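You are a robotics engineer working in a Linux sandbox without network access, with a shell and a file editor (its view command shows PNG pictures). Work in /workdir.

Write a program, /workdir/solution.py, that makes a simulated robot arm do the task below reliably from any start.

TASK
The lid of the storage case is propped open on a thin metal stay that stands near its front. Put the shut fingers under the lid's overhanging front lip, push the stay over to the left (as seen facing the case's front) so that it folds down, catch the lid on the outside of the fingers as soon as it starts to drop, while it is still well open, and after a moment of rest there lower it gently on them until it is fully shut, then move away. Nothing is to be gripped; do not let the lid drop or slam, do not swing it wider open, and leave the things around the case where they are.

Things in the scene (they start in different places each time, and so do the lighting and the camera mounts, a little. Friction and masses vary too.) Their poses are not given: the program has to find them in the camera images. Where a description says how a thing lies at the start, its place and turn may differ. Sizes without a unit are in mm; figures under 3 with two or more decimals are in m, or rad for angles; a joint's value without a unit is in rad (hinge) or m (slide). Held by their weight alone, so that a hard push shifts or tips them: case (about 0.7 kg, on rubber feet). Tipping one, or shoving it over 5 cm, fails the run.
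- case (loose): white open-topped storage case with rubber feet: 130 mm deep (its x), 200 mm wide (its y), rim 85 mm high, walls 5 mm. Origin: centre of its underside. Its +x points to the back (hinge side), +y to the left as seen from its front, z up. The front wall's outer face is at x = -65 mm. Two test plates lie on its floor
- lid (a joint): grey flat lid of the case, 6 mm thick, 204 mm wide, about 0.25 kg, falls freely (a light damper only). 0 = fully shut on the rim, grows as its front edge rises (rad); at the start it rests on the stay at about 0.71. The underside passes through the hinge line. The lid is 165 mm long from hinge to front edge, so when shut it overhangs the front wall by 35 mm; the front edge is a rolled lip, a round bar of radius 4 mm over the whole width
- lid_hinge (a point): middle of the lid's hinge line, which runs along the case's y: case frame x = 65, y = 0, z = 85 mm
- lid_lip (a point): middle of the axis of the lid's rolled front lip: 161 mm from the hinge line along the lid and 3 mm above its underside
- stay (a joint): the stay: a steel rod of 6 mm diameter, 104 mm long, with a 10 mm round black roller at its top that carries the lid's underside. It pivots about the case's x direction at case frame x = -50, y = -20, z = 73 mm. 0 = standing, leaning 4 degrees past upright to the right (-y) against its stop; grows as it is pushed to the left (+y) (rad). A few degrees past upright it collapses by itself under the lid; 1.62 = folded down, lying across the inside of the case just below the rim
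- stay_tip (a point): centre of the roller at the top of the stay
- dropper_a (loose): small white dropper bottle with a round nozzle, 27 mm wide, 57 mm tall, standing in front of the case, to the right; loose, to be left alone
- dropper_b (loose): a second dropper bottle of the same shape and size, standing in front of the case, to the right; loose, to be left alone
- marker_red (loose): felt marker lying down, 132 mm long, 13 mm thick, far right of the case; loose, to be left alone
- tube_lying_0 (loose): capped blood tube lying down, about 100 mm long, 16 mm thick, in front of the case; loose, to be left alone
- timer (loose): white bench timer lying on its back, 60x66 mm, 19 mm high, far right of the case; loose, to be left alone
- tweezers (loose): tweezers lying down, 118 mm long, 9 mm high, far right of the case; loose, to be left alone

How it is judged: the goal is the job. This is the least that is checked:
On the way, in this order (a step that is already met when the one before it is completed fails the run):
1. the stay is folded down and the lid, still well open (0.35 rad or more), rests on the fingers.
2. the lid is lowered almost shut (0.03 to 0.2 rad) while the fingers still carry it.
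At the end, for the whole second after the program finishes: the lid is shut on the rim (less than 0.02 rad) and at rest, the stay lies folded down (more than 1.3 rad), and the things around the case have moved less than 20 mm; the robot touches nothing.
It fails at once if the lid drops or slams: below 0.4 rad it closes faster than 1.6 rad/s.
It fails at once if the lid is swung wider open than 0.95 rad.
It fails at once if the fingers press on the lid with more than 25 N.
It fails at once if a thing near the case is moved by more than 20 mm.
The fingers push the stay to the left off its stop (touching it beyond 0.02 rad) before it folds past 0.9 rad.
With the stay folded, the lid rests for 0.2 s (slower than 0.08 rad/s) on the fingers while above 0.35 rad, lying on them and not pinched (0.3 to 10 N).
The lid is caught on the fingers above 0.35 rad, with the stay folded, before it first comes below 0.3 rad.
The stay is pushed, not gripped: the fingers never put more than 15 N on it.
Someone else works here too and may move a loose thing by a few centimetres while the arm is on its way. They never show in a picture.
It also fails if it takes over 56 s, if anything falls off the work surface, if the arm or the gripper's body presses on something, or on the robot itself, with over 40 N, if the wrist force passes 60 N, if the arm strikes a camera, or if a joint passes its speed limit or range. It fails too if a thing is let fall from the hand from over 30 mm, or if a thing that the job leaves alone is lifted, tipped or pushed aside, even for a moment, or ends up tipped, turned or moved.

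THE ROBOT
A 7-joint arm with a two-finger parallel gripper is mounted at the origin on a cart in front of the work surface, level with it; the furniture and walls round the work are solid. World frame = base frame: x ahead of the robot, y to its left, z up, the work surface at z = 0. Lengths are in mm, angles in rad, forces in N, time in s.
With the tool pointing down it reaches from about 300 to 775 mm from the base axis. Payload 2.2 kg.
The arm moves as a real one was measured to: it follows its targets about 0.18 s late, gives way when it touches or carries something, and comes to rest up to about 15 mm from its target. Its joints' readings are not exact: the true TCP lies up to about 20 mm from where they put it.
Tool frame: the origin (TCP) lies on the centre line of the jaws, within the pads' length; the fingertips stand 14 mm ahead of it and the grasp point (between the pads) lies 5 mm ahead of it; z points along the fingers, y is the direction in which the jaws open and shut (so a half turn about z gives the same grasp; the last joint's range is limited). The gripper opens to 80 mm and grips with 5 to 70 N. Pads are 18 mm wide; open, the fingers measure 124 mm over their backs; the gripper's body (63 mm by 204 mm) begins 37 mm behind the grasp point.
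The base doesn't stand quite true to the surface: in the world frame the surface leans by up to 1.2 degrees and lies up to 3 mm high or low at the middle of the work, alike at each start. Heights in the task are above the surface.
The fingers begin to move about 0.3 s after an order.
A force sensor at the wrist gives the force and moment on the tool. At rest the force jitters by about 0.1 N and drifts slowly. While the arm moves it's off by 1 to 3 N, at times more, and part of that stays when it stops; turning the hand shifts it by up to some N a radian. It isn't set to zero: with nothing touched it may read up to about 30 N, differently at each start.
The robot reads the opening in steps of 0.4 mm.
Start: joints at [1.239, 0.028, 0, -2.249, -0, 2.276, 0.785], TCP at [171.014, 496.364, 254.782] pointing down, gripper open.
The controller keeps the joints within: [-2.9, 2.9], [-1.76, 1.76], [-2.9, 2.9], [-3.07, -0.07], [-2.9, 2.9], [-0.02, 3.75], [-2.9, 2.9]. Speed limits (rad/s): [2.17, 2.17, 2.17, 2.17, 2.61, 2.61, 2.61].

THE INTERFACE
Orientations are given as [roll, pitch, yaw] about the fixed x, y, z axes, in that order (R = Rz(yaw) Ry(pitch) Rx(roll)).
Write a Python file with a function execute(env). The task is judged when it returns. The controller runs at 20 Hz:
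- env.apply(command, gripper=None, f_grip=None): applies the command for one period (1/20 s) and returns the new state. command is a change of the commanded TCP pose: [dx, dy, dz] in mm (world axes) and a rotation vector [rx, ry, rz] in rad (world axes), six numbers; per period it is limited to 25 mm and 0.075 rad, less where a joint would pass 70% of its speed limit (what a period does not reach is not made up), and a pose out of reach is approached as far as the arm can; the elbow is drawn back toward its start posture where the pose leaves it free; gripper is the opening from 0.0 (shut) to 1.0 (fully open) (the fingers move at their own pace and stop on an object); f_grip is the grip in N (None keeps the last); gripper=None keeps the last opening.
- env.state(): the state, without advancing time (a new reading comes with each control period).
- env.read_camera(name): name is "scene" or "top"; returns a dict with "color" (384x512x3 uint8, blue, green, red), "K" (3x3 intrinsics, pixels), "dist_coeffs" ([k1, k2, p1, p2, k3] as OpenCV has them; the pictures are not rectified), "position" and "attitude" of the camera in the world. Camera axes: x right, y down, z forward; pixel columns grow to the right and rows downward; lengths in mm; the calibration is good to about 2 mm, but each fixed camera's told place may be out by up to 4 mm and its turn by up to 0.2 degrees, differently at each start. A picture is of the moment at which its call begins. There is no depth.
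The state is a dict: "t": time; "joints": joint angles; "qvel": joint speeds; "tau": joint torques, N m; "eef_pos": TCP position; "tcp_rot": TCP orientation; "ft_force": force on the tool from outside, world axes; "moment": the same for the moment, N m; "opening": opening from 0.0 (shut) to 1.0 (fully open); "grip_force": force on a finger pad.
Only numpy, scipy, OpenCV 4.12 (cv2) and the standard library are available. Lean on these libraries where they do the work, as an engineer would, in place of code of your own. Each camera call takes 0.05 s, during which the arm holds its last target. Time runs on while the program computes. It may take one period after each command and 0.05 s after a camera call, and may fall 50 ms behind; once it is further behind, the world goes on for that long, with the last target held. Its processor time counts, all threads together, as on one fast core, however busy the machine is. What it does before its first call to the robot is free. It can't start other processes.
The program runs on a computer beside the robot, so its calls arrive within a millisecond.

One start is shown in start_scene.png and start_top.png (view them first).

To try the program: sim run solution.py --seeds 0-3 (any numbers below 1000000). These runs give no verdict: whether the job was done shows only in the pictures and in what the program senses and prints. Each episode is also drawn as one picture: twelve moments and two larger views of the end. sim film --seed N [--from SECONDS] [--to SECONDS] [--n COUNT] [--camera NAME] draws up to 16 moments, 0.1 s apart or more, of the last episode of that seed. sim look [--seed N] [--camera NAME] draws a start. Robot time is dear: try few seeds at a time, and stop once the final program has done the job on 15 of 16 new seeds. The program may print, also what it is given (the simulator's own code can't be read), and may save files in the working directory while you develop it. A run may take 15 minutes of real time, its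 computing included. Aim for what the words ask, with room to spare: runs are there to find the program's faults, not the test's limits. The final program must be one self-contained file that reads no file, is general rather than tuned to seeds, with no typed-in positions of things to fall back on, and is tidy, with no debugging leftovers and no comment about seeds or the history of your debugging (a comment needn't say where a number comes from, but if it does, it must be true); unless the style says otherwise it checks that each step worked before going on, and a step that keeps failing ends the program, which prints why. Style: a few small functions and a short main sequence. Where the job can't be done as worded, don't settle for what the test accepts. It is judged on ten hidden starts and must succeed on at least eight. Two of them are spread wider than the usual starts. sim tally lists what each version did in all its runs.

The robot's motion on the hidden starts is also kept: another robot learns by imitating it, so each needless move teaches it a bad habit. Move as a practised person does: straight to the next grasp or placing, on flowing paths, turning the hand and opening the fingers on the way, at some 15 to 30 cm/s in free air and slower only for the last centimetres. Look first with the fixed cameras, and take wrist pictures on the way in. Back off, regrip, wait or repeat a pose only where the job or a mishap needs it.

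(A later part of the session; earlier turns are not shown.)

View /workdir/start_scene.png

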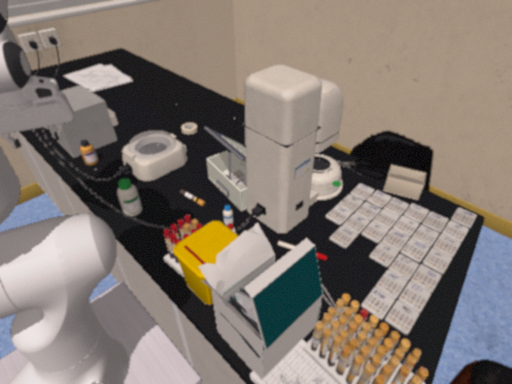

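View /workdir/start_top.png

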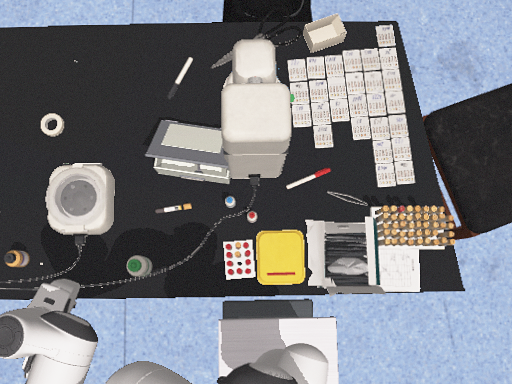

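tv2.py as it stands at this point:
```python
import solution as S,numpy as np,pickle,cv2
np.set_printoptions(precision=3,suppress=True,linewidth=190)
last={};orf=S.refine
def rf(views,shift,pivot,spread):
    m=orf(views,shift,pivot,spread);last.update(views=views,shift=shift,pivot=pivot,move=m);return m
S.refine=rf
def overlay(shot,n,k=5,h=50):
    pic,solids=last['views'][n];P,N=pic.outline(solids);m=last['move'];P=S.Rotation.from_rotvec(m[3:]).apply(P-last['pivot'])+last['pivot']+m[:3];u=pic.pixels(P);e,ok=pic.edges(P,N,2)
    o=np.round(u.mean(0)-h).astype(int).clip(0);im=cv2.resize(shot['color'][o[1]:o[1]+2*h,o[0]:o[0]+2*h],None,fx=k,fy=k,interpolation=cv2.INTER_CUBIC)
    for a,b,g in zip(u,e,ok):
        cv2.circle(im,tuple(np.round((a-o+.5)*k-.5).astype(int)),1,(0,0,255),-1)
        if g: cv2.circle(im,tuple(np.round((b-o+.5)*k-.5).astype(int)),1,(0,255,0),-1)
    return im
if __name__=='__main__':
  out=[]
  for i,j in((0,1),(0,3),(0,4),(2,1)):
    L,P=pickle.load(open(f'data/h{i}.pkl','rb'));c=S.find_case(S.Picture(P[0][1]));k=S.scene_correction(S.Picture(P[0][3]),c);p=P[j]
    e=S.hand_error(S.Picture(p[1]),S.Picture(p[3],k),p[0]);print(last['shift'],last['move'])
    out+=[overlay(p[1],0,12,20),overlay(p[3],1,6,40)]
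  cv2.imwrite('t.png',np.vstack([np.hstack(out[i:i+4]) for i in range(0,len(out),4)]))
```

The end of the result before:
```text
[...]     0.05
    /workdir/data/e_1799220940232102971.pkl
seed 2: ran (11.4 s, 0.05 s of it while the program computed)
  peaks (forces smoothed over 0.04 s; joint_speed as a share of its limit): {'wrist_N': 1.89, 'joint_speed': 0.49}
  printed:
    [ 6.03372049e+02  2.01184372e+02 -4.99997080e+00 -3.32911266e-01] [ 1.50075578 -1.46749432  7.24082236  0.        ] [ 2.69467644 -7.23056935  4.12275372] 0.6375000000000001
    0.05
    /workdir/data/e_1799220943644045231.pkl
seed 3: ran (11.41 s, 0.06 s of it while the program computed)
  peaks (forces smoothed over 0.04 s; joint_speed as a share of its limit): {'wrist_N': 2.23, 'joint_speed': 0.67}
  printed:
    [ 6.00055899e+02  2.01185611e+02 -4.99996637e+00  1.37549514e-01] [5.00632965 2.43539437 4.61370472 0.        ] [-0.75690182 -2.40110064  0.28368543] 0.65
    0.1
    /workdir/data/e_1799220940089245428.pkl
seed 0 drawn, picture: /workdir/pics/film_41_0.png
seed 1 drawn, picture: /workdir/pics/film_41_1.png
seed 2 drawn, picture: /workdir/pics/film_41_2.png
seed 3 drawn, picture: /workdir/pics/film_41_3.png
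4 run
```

```bash
cd /workdir; sim film --seed 1 --from 3.6 --to 10.2 --n 16; cat > rv.py <<'E'
import pickle,sys,cv2,numpy as np
pre=sys.argv[1];out=[]
for k in sys.argv[2:]:
    L,P=pickle.load(open(f'data/{pre}{k}.pkl','rb'));row=[]
    for n,st,p in [P[2],P[3],P[4],P[-2],P[-1]]:
        o=(110,100) if n=='top' else (130,70);row.append(cv2.resize(p['color'][o[1]:o[1]+160,o[0]:o[0]+160],None,fx=2.5,fy=2.5,interpolation=cv2.INTER_CUBIC))
    out.append(np.hstack(row))
cv2.imwrite('t.png',np.vstack(out))
E
python3 rv.py r 0 1 2 3
```

View /workdir/t.png

View /workdir/pics/film_41_2.png

```text
picture: /workdir/pics/part_0_1.png
```

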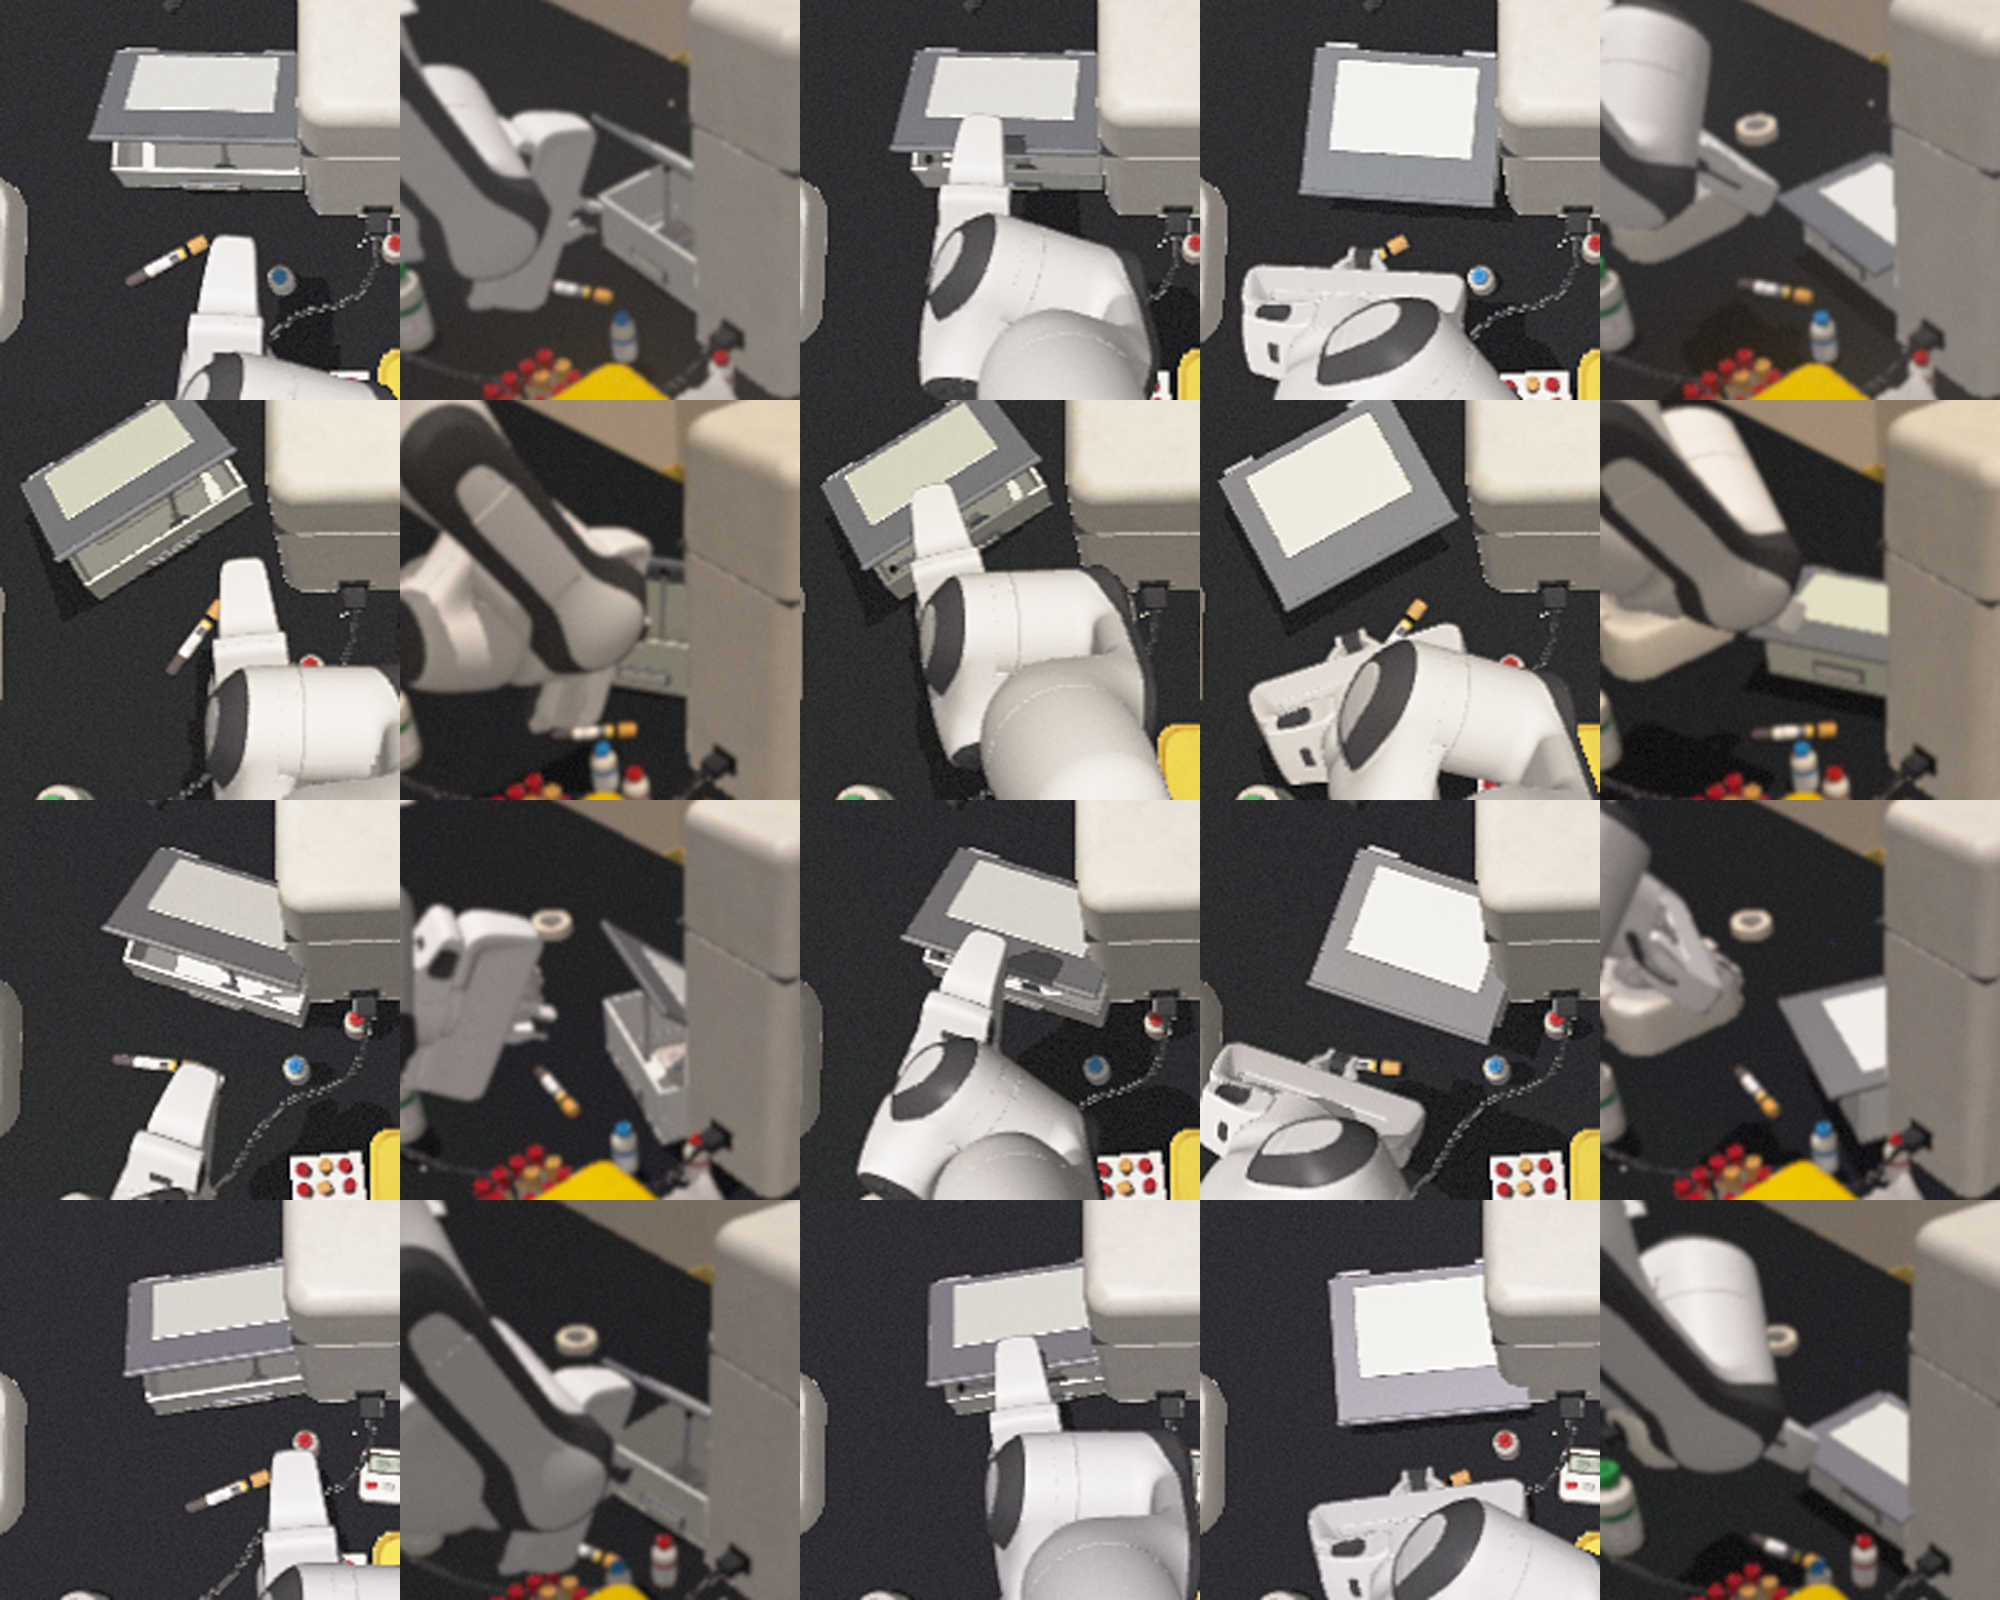

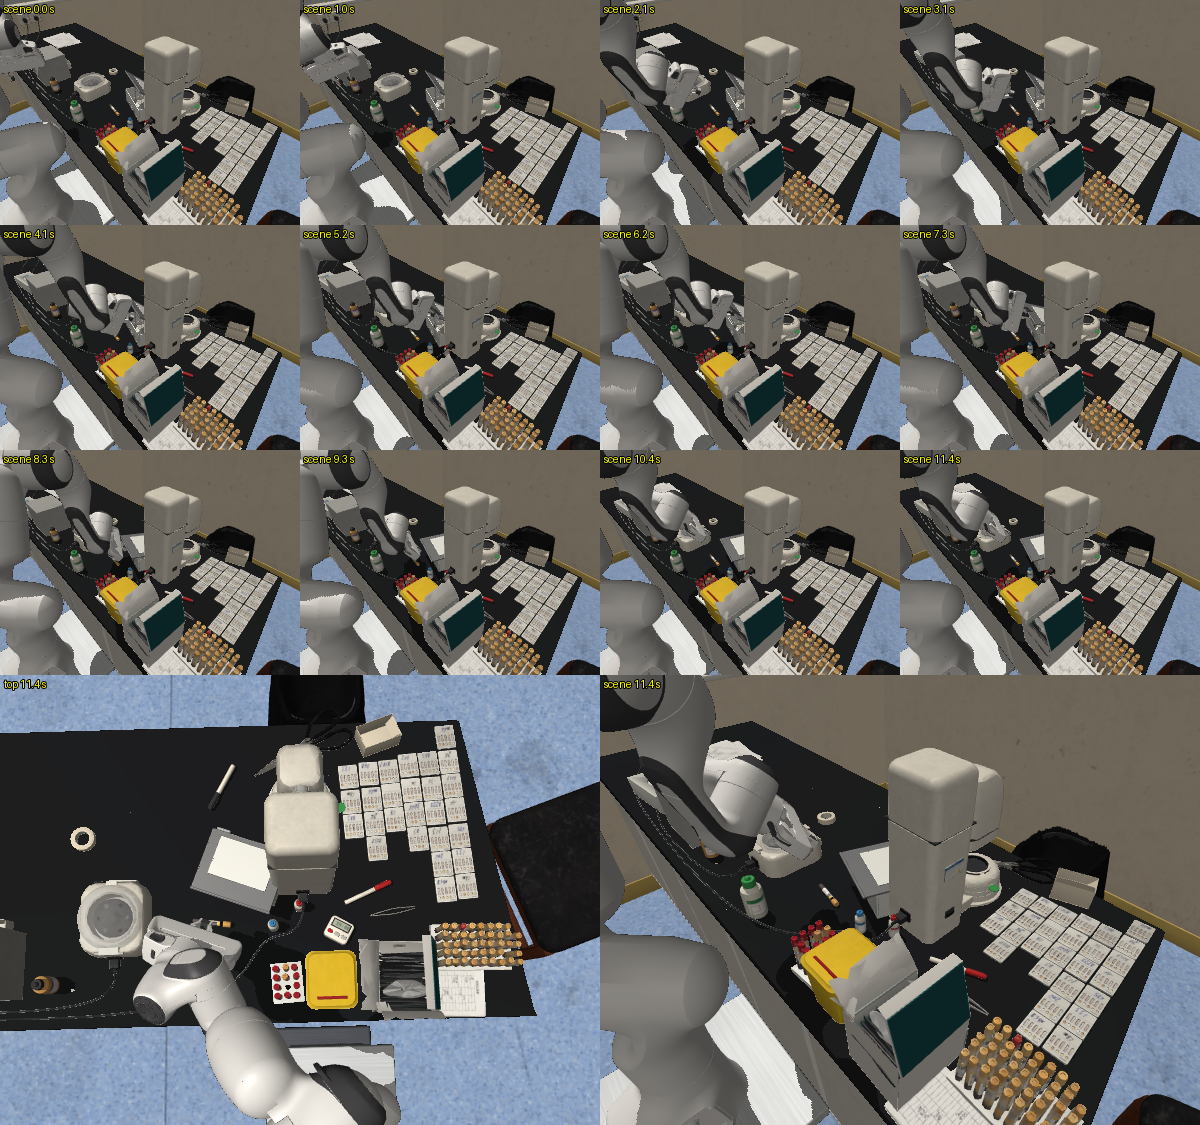

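View /workdir/pics/part_0_1.png

```bash
cd /workdir; cat > lg.py <<'E'
import pickle,sys,numpy as np,solution as S
from scipy.interpolate import interp1d
np.set_printoptions(precision=2,suppress=True,linewidth=190)
L,P=pickle.load(open(f'data/{sys.argv[1]}.pkl','rb'));c=S.find_case(S.Picture(P[2][2]));R=S.LEAN*S.Rotation.from_euler('z',c[3])
k=S.scene_correction(S.Picture(P[1][2]),S.find_case(S.Picture(P[0][2])));e=S.hand_error(S.Picture(P[2][2]),S.Picture(P[3][2],k),P[2][1])
t=np.array([l[0]['t'] for l in L]);G=interp1d(t,[l[2] for l in L],axis=0,fill_value='extrapolate');f0=P[2][1]['ft_force'];pv=None
for s,cmd,pose in L[::int(sys.argv[2])]:
    tip=s['eef_pos']+S.Rotation.from_euler('xyz',s['tcp_rot']).apply(S.TIP)
    print('%.2f'%s['t'],R.inv().apply(tip+e-c[:3]).round(1),'err',R.inv().apply(tip-G(s['t']-.21)[:3]).round(1),'v',0 if pv is None else round(np.linalg.norm(tip-pv[0])/(s['t']-pv[1])),'F',R.inv().apply(s['ft_force']-f0).round(1),s['joints'],'%.2f'%s['opening']);pv=tip,s['t']
E
python3 lg.py r1 2
```

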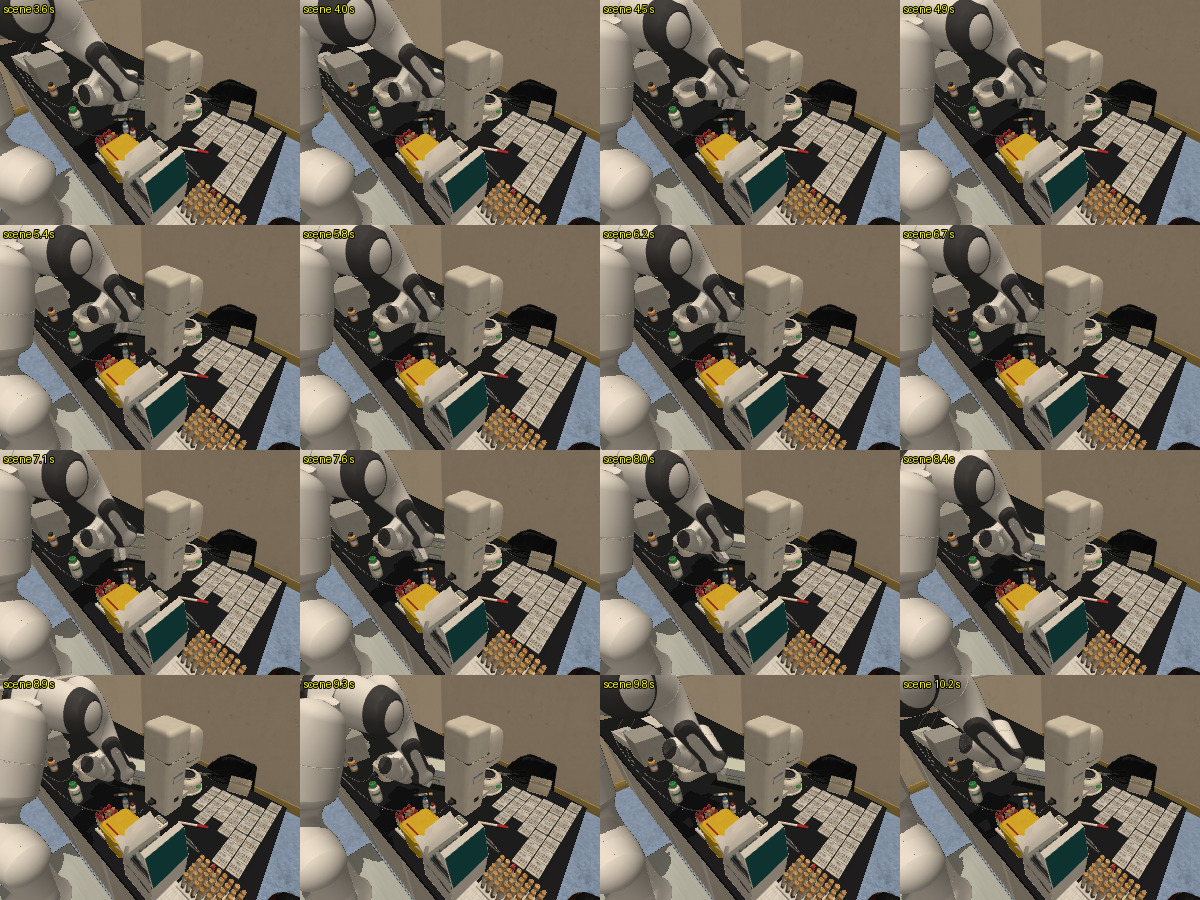

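```text
0.21 [-292.1  425.8  241.2] err [ 1.3 -8.5 -0.6] v 0 F [ 0.4 -0.9 -0.3] [ 1.24  0.03  0.   -2.25  0.    2.28  0.79] 1.00
0.31 [-292.2  425.8  241.2] err [ 0.6 -4.1 -0.3] v 0 F [ 0.4 -0.8 -0.3] [ 1.24  0.03  0.   -2.25  0.    2.28  0.79] 1.00
0.41 [-291.6  425.1  241.2] err [ 0.5 -0.4  0.1] v 9 F [ 0.2 -0.2  0.2] [ 1.24  0.03 -0.   -2.25 -0.    2.28  0.79] 1.00
0.51 [-288.6  420.1  240.4] err [ 2.7  0.2 -0.4] v 58 F [0.5 0.8 1.2] [ 1.24  0.03 -0.01 -2.25 -0.02  2.28  0.79] 0.97
0.61 [-284.2  408.6  237.6] err [ 5.4 -0.4 -2.3] v 127 F [ 1.2  0.8 -0.4] [ 1.23  0.02 -0.01 -2.26 -0.06  2.28  0.79] 0.87
0.71 [-279.9  390.3  234.5] err [ 7.2 -2.1 -4.1] v 190 F [ 0.9  0.2 -2. ] [ 1.22  0.01 -0.02 -2.28 -0.12  2.28  0.82] 0.74
0.81 [-275.7  367.1  233. ] err [ 7.9 -3.7 -3.9] v 237 F [ 0.6 -0.2  0.2] [ 1.2  -0.01 -0.03 -2.32 -0.2   2.29  0.84] 0.62
0.91 [-271.7  339.5  233.1] err [ 7.6 -4.7 -1.7] v 278 F [ 1.   1.4 -0.9] [ 1.18 -0.05 -0.04 -2.37 -0.29  2.3   0.88] 0.49
1.01 [-267.9  308.   233.1] err [ 6.3 -5.6  0.9] v 318 F [-0.8 -0.2  1.3] [ 1.15 -0.09 -0.05 -2.42 -0.41  2.33  0.92] 0.37
1.11 [-263.8  273.   231.7] err [ 4.5 -6.2  2.4] v 353 F [-0.6  1.  -0.3] [ 1.1  -0.13 -0.06 -2.48 -0.54  2.35  0.97] 0.25
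1.21 [-259.5  236.9  228.2] err [ 2.3 -5.4  2.3] v 365 F [ 0.6 -0.1 -1.1] [ 1.05 -0.15 -0.06 -2.54 -0.69  2.39  1.02] 0.12
1.31 [-255.2  202.5  223.4] err [-0.1 -3.9  0.8] v 350 F [-0.4  0.7  2.2] [ 0.99 -0.17 -0.07 -2.58 -0.84  2.42  1.08] 0.02
1.41 [-250.4  170.7  218.4] err [-1.9 -2.4 -0.8] v 326 F [ 1.2 -0.5 -0.1] [ 0.93 -0.18 -0.08 -2.62 -1.01  2.46  1.15] 0.00
1.51 [-245.3  141.   215. ] err [-3.3 -0.9 -0.9] v 303 F [-0.1  0.3  0.2] [ 0.86 -0.18 -0.08 -2.64 -1.18  2.49  1.23] 0.00
1.61 [-240.4  113.2  214.1] err [-4.7 -0.1  1.5] v 283 F [ 0.4  3.1 -1.3] [ 0.81 -0.18 -0.09 -2.66 -1.36  2.52  1.31] 0.00
1.71 [-235.3   87.5  214.1] err [-5.9  0.6  4.7] v 261 F [-1.4 -0.  -0.3] [ 0.76 -0.17 -0.11 -2.66 -1.53  2.54  1.4 ] 0.00
1.81 [-231.3   64.2  211.3] err [-8.1  1.2  5.1] v 238 F [0.2 1.4 2.1] [ 0.71 -0.16 -0.13 -2.66 -1.7   2.55  1.49] 0.00
1.91 [-228.8   43.5  205.3] err [-11.6   2.    2.2] v 217 F [0.2 0.2 1.3] [ 0.68 -0.14 -0.14 -2.66 -1.86  2.56  1.58] 0.00
2.01 [-223.5   25.6  200. ] err [-12.2   3.2  -0. ] v 195 F [-0.9 -0.  -0.4] [ 0.65 -0.1  -0.16 -2.65 -2.01  2.56  1.68] 0.00
2.11 [-214.4    9.8  196.6] err [-9.   4.3 -0.2] v 184 F [-0.8  0.8  0. ] [ 0.63 -0.07 -0.17 -2.62 -2.15  2.57  1.77] 0.00
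2.21 [-204.1   -4.   194.2] err [-4.4  4.8  0.3] v 174 F [ 1.6  0.9 -0.3] [ 0.61 -0.03 -0.18 -2.59 -2.28  2.57  1.85] 0.00
2.31 [-195.5  -15.9  191. ] err [-1.3  4.8  0.1] v 150 F [ 0.7 -0.5  1. ] [ 0.59  0.01 -0.19 -2.56 -2.4   2.57  1.93] 0.00
2.41 [-189.5  -25.3  187.4] err [-0.1  4.1 -1. ] v 118 F [-0.2 -0.4  0.6] [ 0.57  0.03 -0.19 -2.54 -2.5   2.58  1.99] 0.00
2.51 [-185.4  -32.5  184.1] err [-0.2  2.7 -2.1] v 89 F [-0.   0.9  0.4] [ 0.55  0.06 -0.19 -2.52 -2.58  2.58  2.04] 0.00
2.61 [-182.5  -38.   182.1] err [-0.6  1.2 -2.3] v 65 F [-0.4  0.2  0.8] [ 0.53  0.07 -0.19 -2.51 -2.65  2.58  2.09] 0.00
2.71 [-180.   -41.3  181.5] err [-0.8  0.4 -1.5] v 42 F [-0.5 -0.6  0.4] [ 0.52  0.08 -0.18 -2.5  -2.71  2.58  2.12] 0.00
2.81 [-177.7  -42.5  181.5] err [-0.4  0.7 -0.3] v 26 F [-0.4  0.   0.7] [ 0.51  0.08 -0.18 -2.49 -2.74  2.59  2.14] 0.00
3.01 [-175.   -42.4  181.2] err [0.2 1.9 0.4] v 13 F [-0.7  0.3  0.2] [ 0.49  0.09 -0.16 -2.49 -2.78  2.59  2.16] 0.00
3.11 [-174.5  -42.4  180.8] err [0.4 2.  0.1] v 6 F [-0.5  0.1  0.2] [ 0.48  0.09 -0.15 -2.48 -2.79  2.59  2.16] 0.00
3.21 [-173.4  -42.5  180.6] err [ 1.3  1.8 -0.1] v 12 F [-0.3 -0.3 -0.4] [ 0.47  0.1  -0.14 -2.48 -2.79  2.59  2.17] 0.00
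3.31 [-170.   -42.5  180.8] err [1.5 1.3 0.6] v 34 F [-0.8  0.6  0.1] [ 0.46  0.1  -0.13 -2.47 -2.79  2.59  2.17] 0.00
3.41 [-163.9  -41.8  180.8] err [1.  1.  1.7] v 61 F [-0.5 -0.5  0.7] [ 0.46  0.12 -0.12 -2.45 -2.79  2.59  2.17] 0.00
3.51 [-154.8  -40.7  180.1] err [0.2 0.9 2.6] v 92 F [-1.4  0.8  0.7] [ 0.45  0.14 -0.11 -2.42 -2.79  2.6   2.17] 0.00
3.61 [-143.1  -39.6  178.1] err [-1.   0.9  3.1] v 119 F [-0.4  0.2 -0.9] [ 0.44  0.17 -0.09 -2.39 -2.79  2.6   2.17] 0.00
3.71 [-130.3  -39.   174.4] err [-1.6  0.9  2.4] v 134 F [-0.4  0.2  0.1] [ 0.43  0.21 -0.08 -2.35 -2.79  2.61  2.17] 0.00
3.81 [-116.9  -39.3  169.5] err [-1.2  0.8  0.9] v 142 F [-0.3 -0.1  0.2] [ 0.42  0.25 -0.06 -2.3  -2.79  2.62  2.17] 0.00
3.91 [-103.7  -40.3  164.3] err [-0.5  0.5 -0.6] v 143 F [-1.3  0.9 -0.4] [ 0.4   0.29 -0.05 -2.25 -2.79  2.62  2.17] 0.00
4.01 [-91.1 -42.2 159.3] err [-0.   0.1 -1.5] v 137 F [-0.4  1.  -0.8] [ 0.39  0.33 -0.04 -2.21 -2.79  2.63  2.16] 0.00
4.11 [-79.6 -44.8 154.8] err [-0.1 -0.2 -1.7] v 126 F [ 0.5 -0.  -0. ] [ 0.37  0.37 -0.02 -2.16 -2.79  2.64  2.15] 0.00
4.21 [-69.8 -47.5 150.7] err [-0.9 -0.3 -1.2] v 109 F [ 0.1 -0.6 -0.1] [ 0.36  0.4  -0.01 -2.13 -2.78  2.64  2.13] 0.00
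4.31 [-62.  -49.2 147.2] err [-1.   0.4 -1. ] v 87 F [ 0.7 -0.7 -0.3] [ 0.34  0.42  0.01 -2.1  -2.77  2.65  2.12] 0.00
4.41 [-56.4 -49.  144.5] err [-0.6  1.1 -1.1] v 63 F [-0.1  0.1  0.8] [ 0.33  0.44  0.02 -2.07 -2.77  2.65  2.11] 0.00
4.51 [-52.9 -46.6 142.8] err [ 0.2  1.5 -1.5] v 46 F [ 0.1 -0.2  0.2] [ 0.32  0.45  0.04 -2.06 -2.77  2.65  2.1 ] 0.00
4.61 [-51.3 -42.1 142.1] err [ 1.2  1.4 -1.9] v 48 F [-0.1 -0.6  0.7] [ 0.3   0.45  0.06 -2.06 -2.77  2.65  2.09] 0.00
4.71 [-50.2 -37.4 142.4] err [ 2.1  0.  -1.6] v 49 F [-2.5 -2.  -0.2] [ 0.3   0.45  0.07 -2.06 -2.76  2.65  2.08] 0.00
4.81 [-49.4 -33.7 142.7] err [ 2.8 -2.6 -1.3] v 38 F [-3.1 -1.4  1.3] [ 0.29  0.45  0.09 -2.06 -2.76  2.65  2.07] 0.00
4.91 [-48.8 -28.7 142.6] err [ 3.3 -4.  -1.4] v 50 F [-3.9 -1.8  0.6] [ 0.28  0.45  0.1  -2.06 -2.76  2.65  2.06] 0.00
5.01 [-48.6 -21.2 141.8] err [ 3.3 -2.9 -2.2] v 76 F [-2.8 -1.7 -0.2] [ 0.28  0.45  0.12 -2.07 -2.76  2.65  2.06] 0.00
5.11 [-48.7 -12.4 140.4] err [ 3.1 -0.5 -3.6] v 89 F [-1.  -1.  -0.4] [ 0.27  0.45  0.13 -2.07 -2.76  2.64  2.05] 0.00
5.21 [-47.4  -4.3 140.7] err [ 4.3  1.3 -3.3] v 82 F [-0.5 -1.  -1. ] [ 0.27  0.45  0.14 -2.07 -2.76  2.63  2.05] 0.00
5.31 [-46.9   0.9 140.6] err [ 4.7  1.4 -3.4] v 52 F [-1.1 -0.5 -0.6] [ 0.27  0.45  0.15 -2.08 -2.76  2.62  2.04] 0.00
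5.41 [-47.6   3.  139.9] err [ 3.9  0.1 -4.1] v 23 F [-0.8 -1.1 -1.3] [ 0.27  0.45  0.16 -2.08 -2.76  2.62  2.04] 0.00
5.51 [-48.7   3.3 139.7] err [ 2.8 -1.4 -4.3] v 11 F [-0.2 -0.6 -1.2] [ 0.27  0.45  0.16 -2.09 -2.76  2.62  2.04] 0.00
5.61 [-49.4   3.8 140.4] err [ 2.1 -1.2 -3.6] v 12 F [ 0.1 -0.4 -1.9] [ 0.26  0.45  0.17 -2.09 -2.76  2.62  2.04] 0.00
5.71 [-49.9   4.4 141.9] err [ 1.6 -0.6 -2.1] v 16 F [-0.  -0.7 -2.3] [ 0.26  0.44  0.17 -2.09 -2.76  2.62  2.03] 0.00
5.81 [-50.3   4.8 143. ] err [ 1.2 -0.2 -1. ] v 13 F [-0.2 -0.8 -1.6] [ 0.26  0.44  0.18 -2.1  -2.76  2.61  2.03] 0.00
5.96 [-50.5   4.9 143.2] err [ 0.9 -0.1 -0.8] v 2 F [ 0.  -0.4 -1.7] [ 0.25  0.44  0.18 -2.1  -2.76  2.61  2.03] 0.00
6.06 [-50.7   4.9 143.1] err [ 0.8 -0.1 -0.9] v 2 F [ 0.  -0.7 -1.4] [ 0.25  0.44  0.18 -2.1  -2.76  2.61  2.03] 0.00
6.16 [-51.    5.  142.8] err [ 0.6 -0.1 -1.2] v 4 F [ 0.2 -0.7 -1.7] [ 0.25  0.44  0.18 -2.1  -2.75  2.61  2.02] 0.00
6.26 [-51.6   5.1 142.5] err [ 0.3 -0.5 -1.3] v 7 F [-0.1 -0.6 -0.9] [ 0.25  0.44  0.19 -2.1  -2.75  2.61  2.01] 0.00
6.36 [-52.6   5.8 142.4] err [ 0.2 -1.  -1.1] v 12 F [-0.6 -0.6 -1.3] [ 0.25  0.44  0.19 -2.1  -2.75  2.61  2.  ] 0.00
6.46 [-53.9   7.3 142.6] err [ 0.1 -1.2 -0.4] v 20 F [-0.3 -1.2 -1.4] [ 0.25  0.43  0.19 -2.11 -2.75  2.61  1.97] 0.00
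6.56 [-55.6   9.2 142.4] err [ 0.  -1.6  0.2] v 26 F [-0.1 -0.2 -0.5] [ 0.25  0.43  0.19 -2.12 -2.75  2.61  1.94] 0.00
6.66 [-58.1  11.8 141.4] err [-0.5 -1.9  0.2] v 38 F [-1.3 -1.1 -0.7] [ 0.25  0.43  0.19 -2.12 -2.75  2.62  1.89] 0.00
6.76 [-61.   15.2 139.8] err [-1.  -1.7 -0.1] v 47 F [-0.8 -1.6  0.1] [ 0.25  0.42  0.19 -2.12 -2.74  2.63  1.84] 0.00
6.86 [-63.6  19.9 138.1] err [-1.  -0.8 -0.1] v 56 F [ 0.  -0.6 -0.5] [ 0.26  0.42  0.19 -2.13 -2.74  2.65  1.78] 0.00
6.96 [-66.2  25.3 136.2] err [-0.7  0.5  0.1] v 63 F [-1.6  0.3  0.1] [ 0.26  0.42  0.19 -2.13 -2.73  2.66  1.71] 0.00
7.06 [-68.8  30.5 133.7] err [-0.3  1.5  0.2] v 64 F [-0.9 -1.3 -0.6] [ 0.27  0.42  0.19 -2.13 -2.73  2.67  1.64] 0.00
7.16 [-71.6  34.7 130.8] err [-0.3  1.5  0.2] v 58 F [-0.4  1.2 -0.4] [ 0.28  0.42  0.19 -2.14 -2.72  2.68  1.56] 0.00
7.26 [-74.7  37.8 127.8] err [-0.7  0.8  0.4] v 53 F [-1.  -1.2 -0.7] [ 0.29  0.42  0.18 -2.14 -2.72  2.7   1.48] 0.00
7.36 [-77.6  40.5 125.2] err [-1.1 -0.2  1.1] v 48 F [-1.9 -0.1  0.1] [ 0.29  0.42  0.18 -2.14 -2.71  2.71  1.4 ] 0.00
7.46 [-80.3  43.3 122.7] err [-1.6 -0.7  2.3] v 46 F [-0.1 -0.9  0.4] [ 0.3   0.42  0.17 -2.14 -2.71  2.72  1.32] 0.00
7.56 [-82.8  46.4 120.5] err [-2.1 -0.7  4. ] v 46 F [-1.  -0.6 -0.6] [ 0.3   0.42  0.17 -2.14 -2.7   2.74  1.24] 0.00
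7.66 [-85.1  49.7 117.4] err [-2.5 -0.2  5.1] v 50 F [-1.5 -0.8  0.2] [ 0.31  0.42  0.17 -2.14 -2.69  2.75  1.16] 0.00
7.76 [-87.7  52.5 112.3] err [-3.6  0.1  4.4] v 64 F [-0.8 -1.4  1.6] [ 0.31  0.43  0.16 -2.14 -2.69  2.75  1.08] 0.00
7.86 [-90.7  54.8 105.5] err [-5.2  0.1  2.3] v 78 F [-0.4  0.7 -0.9] [ 0.32  0.44  0.16 -2.14 -2.68  2.76  1.  ] 0.00
7.96 [-93.5  56.7  98.4] err [-6.7 -0.1  0.1] v 79 F [ 1.   0.4 -0. ] [ 0.32  0.45  0.16 -2.14 -2.67  2.77  0.91] 0.00
8.06 [-94.5  58.1  92.3] err [-6.8 -0.4 -0.8] v 63 F [-0.3  2.1 -1. ] [ 0.32  0.46  0.16 -2.13 -2.66  2.78  0.83] 0.00
8.16 [-93.7  59.2  87.4] err [-5.2 -0.7 -0.3] v 51 F [ 0.2 -0.6 -1.2] [ 0.32  0.48  0.16 -2.12 -2.65  2.79  0.74] 0.00
8.26 [-92.   60.9  82.9] err [-2.9 -0.3  0.9] v 51 F [-1.   0.4 -0.9] [ 0.32  0.49  0.16 -2.11 -2.64  2.8   0.66] 0.00
8.36 [-90.6  62.2  78.2] err [-1.1  0.2  1.5] v 51 F [-0.9  0.8 -1. ] [ 0.32  0.51  0.16 -2.09 -2.63  2.81  0.58] 0.00
8.46 [-89.9  63.4  72.8] err [-0.3  0.8  0.9] v 55 F [-0.1  1.  -1.4] [ 0.32  0.52  0.16 -2.08 -2.62  2.82  0.51] 0.00
8.56 [-89.7  63.6  67.5] err [-0.1  0.6 -0. ] v 53 F [-0.   1.2 -1.5] [ 0.32  0.54  0.16 -2.07 -2.61  2.83  0.44] 0.00
8.66 [-89.1  63.7  63.7] err [ 0.5  0.5 -0.2] v 39 F [ 0.2  2.2 -0.6] [ 0.3   0.55  0.17 -2.06 -2.6   2.83  0.38] 0.00
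8.76 [-87.7  64.9  62.4] err [1.9 1.6 1.5] v 23 F [ 1.4  1.8 -0.1] [ 0.29  0.56  0.19 -2.06 -2.6   2.83  0.33] 0.00
8.86 [-87.7  65.8  61.5] err [2.1 2.4 2.9] v 12 F [0.1 1.8 0.7] [ 0.27  0.56  0.21 -2.06 -2.59  2.83  0.29] 0.00
8.96 [-88.3  65.4  60.7] err [4.6 1.9 3.3] v 11 F [ 0.9  2.5 -0.1] [ 0.24  0.57  0.23 -2.06 -2.59  2.83  0.26] 0.00
9.06 [-92.3  64.6  59. ] err [7.2 1.1 1. ] v 44 F [ 2.1  1.1 -0.1] [ 0.21  0.57  0.25 -2.07 -2.59  2.83  0.24] 0.00
9.16 [-100.9   64.3   56.9] err [ 8.2  0.9 -4.7] v 89 F [ 1.1  2.  -0.1] [ 0.18  0.56  0.28 -2.09 -2.59  2.83  0.23] 0.00
9.26 [-112.1   64.4   60. ] err [ 8.5  1.  -8.8] v 116 F [ 1.3  2.1 -0.9] [ 0.15  0.54  0.31 -2.13 -2.59  2.83  0.22] 0.00
9.36 [-122.7   64.5   72.1] err [ 8.8  1.  -7.5] v 161 F [-0.3  1.2 -0.9] [ 0.12  0.49  0.33 -2.17 -2.59  2.83  0.22] 0.00
9.46 [-132.2   63.9   91.7] err [ 9.2  0.5 -1.8] v 218 F [ 0.9  3.3 -1.4] [ 0.1   0.42  0.35 -2.22 -2.58  2.83  0.22] 0.00
9.56 [-142.6   64.   114.6] err [7.6 0.6 4. ] v 252 F [1.6 2.6 0.4] [ 0.09  0.34  0.36 -2.27 -2.56  2.85  0.22] 0.00
9.66 [-153.6   64.3  137.9] err [4.4 0.9 7.1] v 258 F [ 0.2  1.1 -0.1] [ 0.08  0.26  0.37 -2.31 -2.52  2.89  0.2 ] 0.00
9.76 [-163.1   64.7  159.8] err [1.5 1.3 5.9] v 238 F [0.5 1.5 1.4] [ 0.07  0.18  0.37 -2.35 -2.48  2.94  0.17] 0.00
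9.86 [-169.8   64.9  177.6] err [-0.6  1.5  2.8] v 190 F [0.5 1.3 1.1] [ 0.07  0.12  0.36 -2.37 -2.44  2.97  0.14] 0.00
```

```bash
cd /workdir; cat > cal5.py <<'E'
import tv2,solution as S,pickle,numpy as np,cv2
out=[]
for k in range(4):
    L,P=pickle.load(open(f'data/r{k}.pkl','rb'));c=S.find_case(S.Picture(P[0][2]));cor=S.scene_correction(S.Picture(P[1][2]),c)
    pics=[S.Picture(P[-2][2]),S.Picture(P[-1][2],cor)]
    for n,pic in enumerate(pics):
        print(k,n,[round(float(pic.match(*pic.outline(S.case_solids(c,a)[2:]),np.zeros((1,3)))[0]),2) for a in np.arange(-.1,.2,.025)])
        tv2.last.update(views=[(pic,S.case_solids(c,0))],move=np.zeros(6),pivot=np.zeros(3));out.append(tv2.overlay(P[n-2][2],0))
cv2.imwrite('t.png',np.vstack([np.hstack(out[i:i+4]) for i in range(0,len(out),4)]))
E
python3 cal5.py
```

View /workdir/t.png

```text
0 0 [0.46, 0.5, 0.52, 0.56, 0.6, 0.65, 0.7, 0.72, 0.75, 0.75, 0.75, 0.73, 0.7]
0 1 [0.2, 0.27, 0.34, 0.39, 0.43, 0.44, 0.44, 0.4, 0.34, 0.27, 0.21, 0.18, 0.17]
1 0 [0.46, 0.48, 0.5, 0.53, 0.56, 0.58, 0.61, 0.64, 0.66, 0.66, 0.64, 0.63, 0.59]
1 1 [0.23, 0.28, 0.34, 0.39, 0.43, 0.45, 0.46, 0.43, 0.39, 0.35, 0.34, 0.34, 0.34]
2 0 [0.46, 0.49, 0.52, 0.55, 0.58, 0.6, 0.62, 0.63, 0.64, 0.64, 0.63, 0.61, 0.57]
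2 1 [0.24, 0.29, 0.34, 0.38, 0.41, 0.42, 0.42, 0.39, 0.36, 0.32, 0.28, 0.22, 0.17]
3 0 [0.15, 0.17, 0.2, 0.22, 0.25, 0.28, 0.32, 0.35, 0.38, 0.41, 0.44, 0.45, 0.43]
3 1 [0.14, 0.19, 0.27, 0.33, 0.38, 0.4, 0.41, 0.38, 0.34, 0.28, 0.21, 0.18, 0.17]
```

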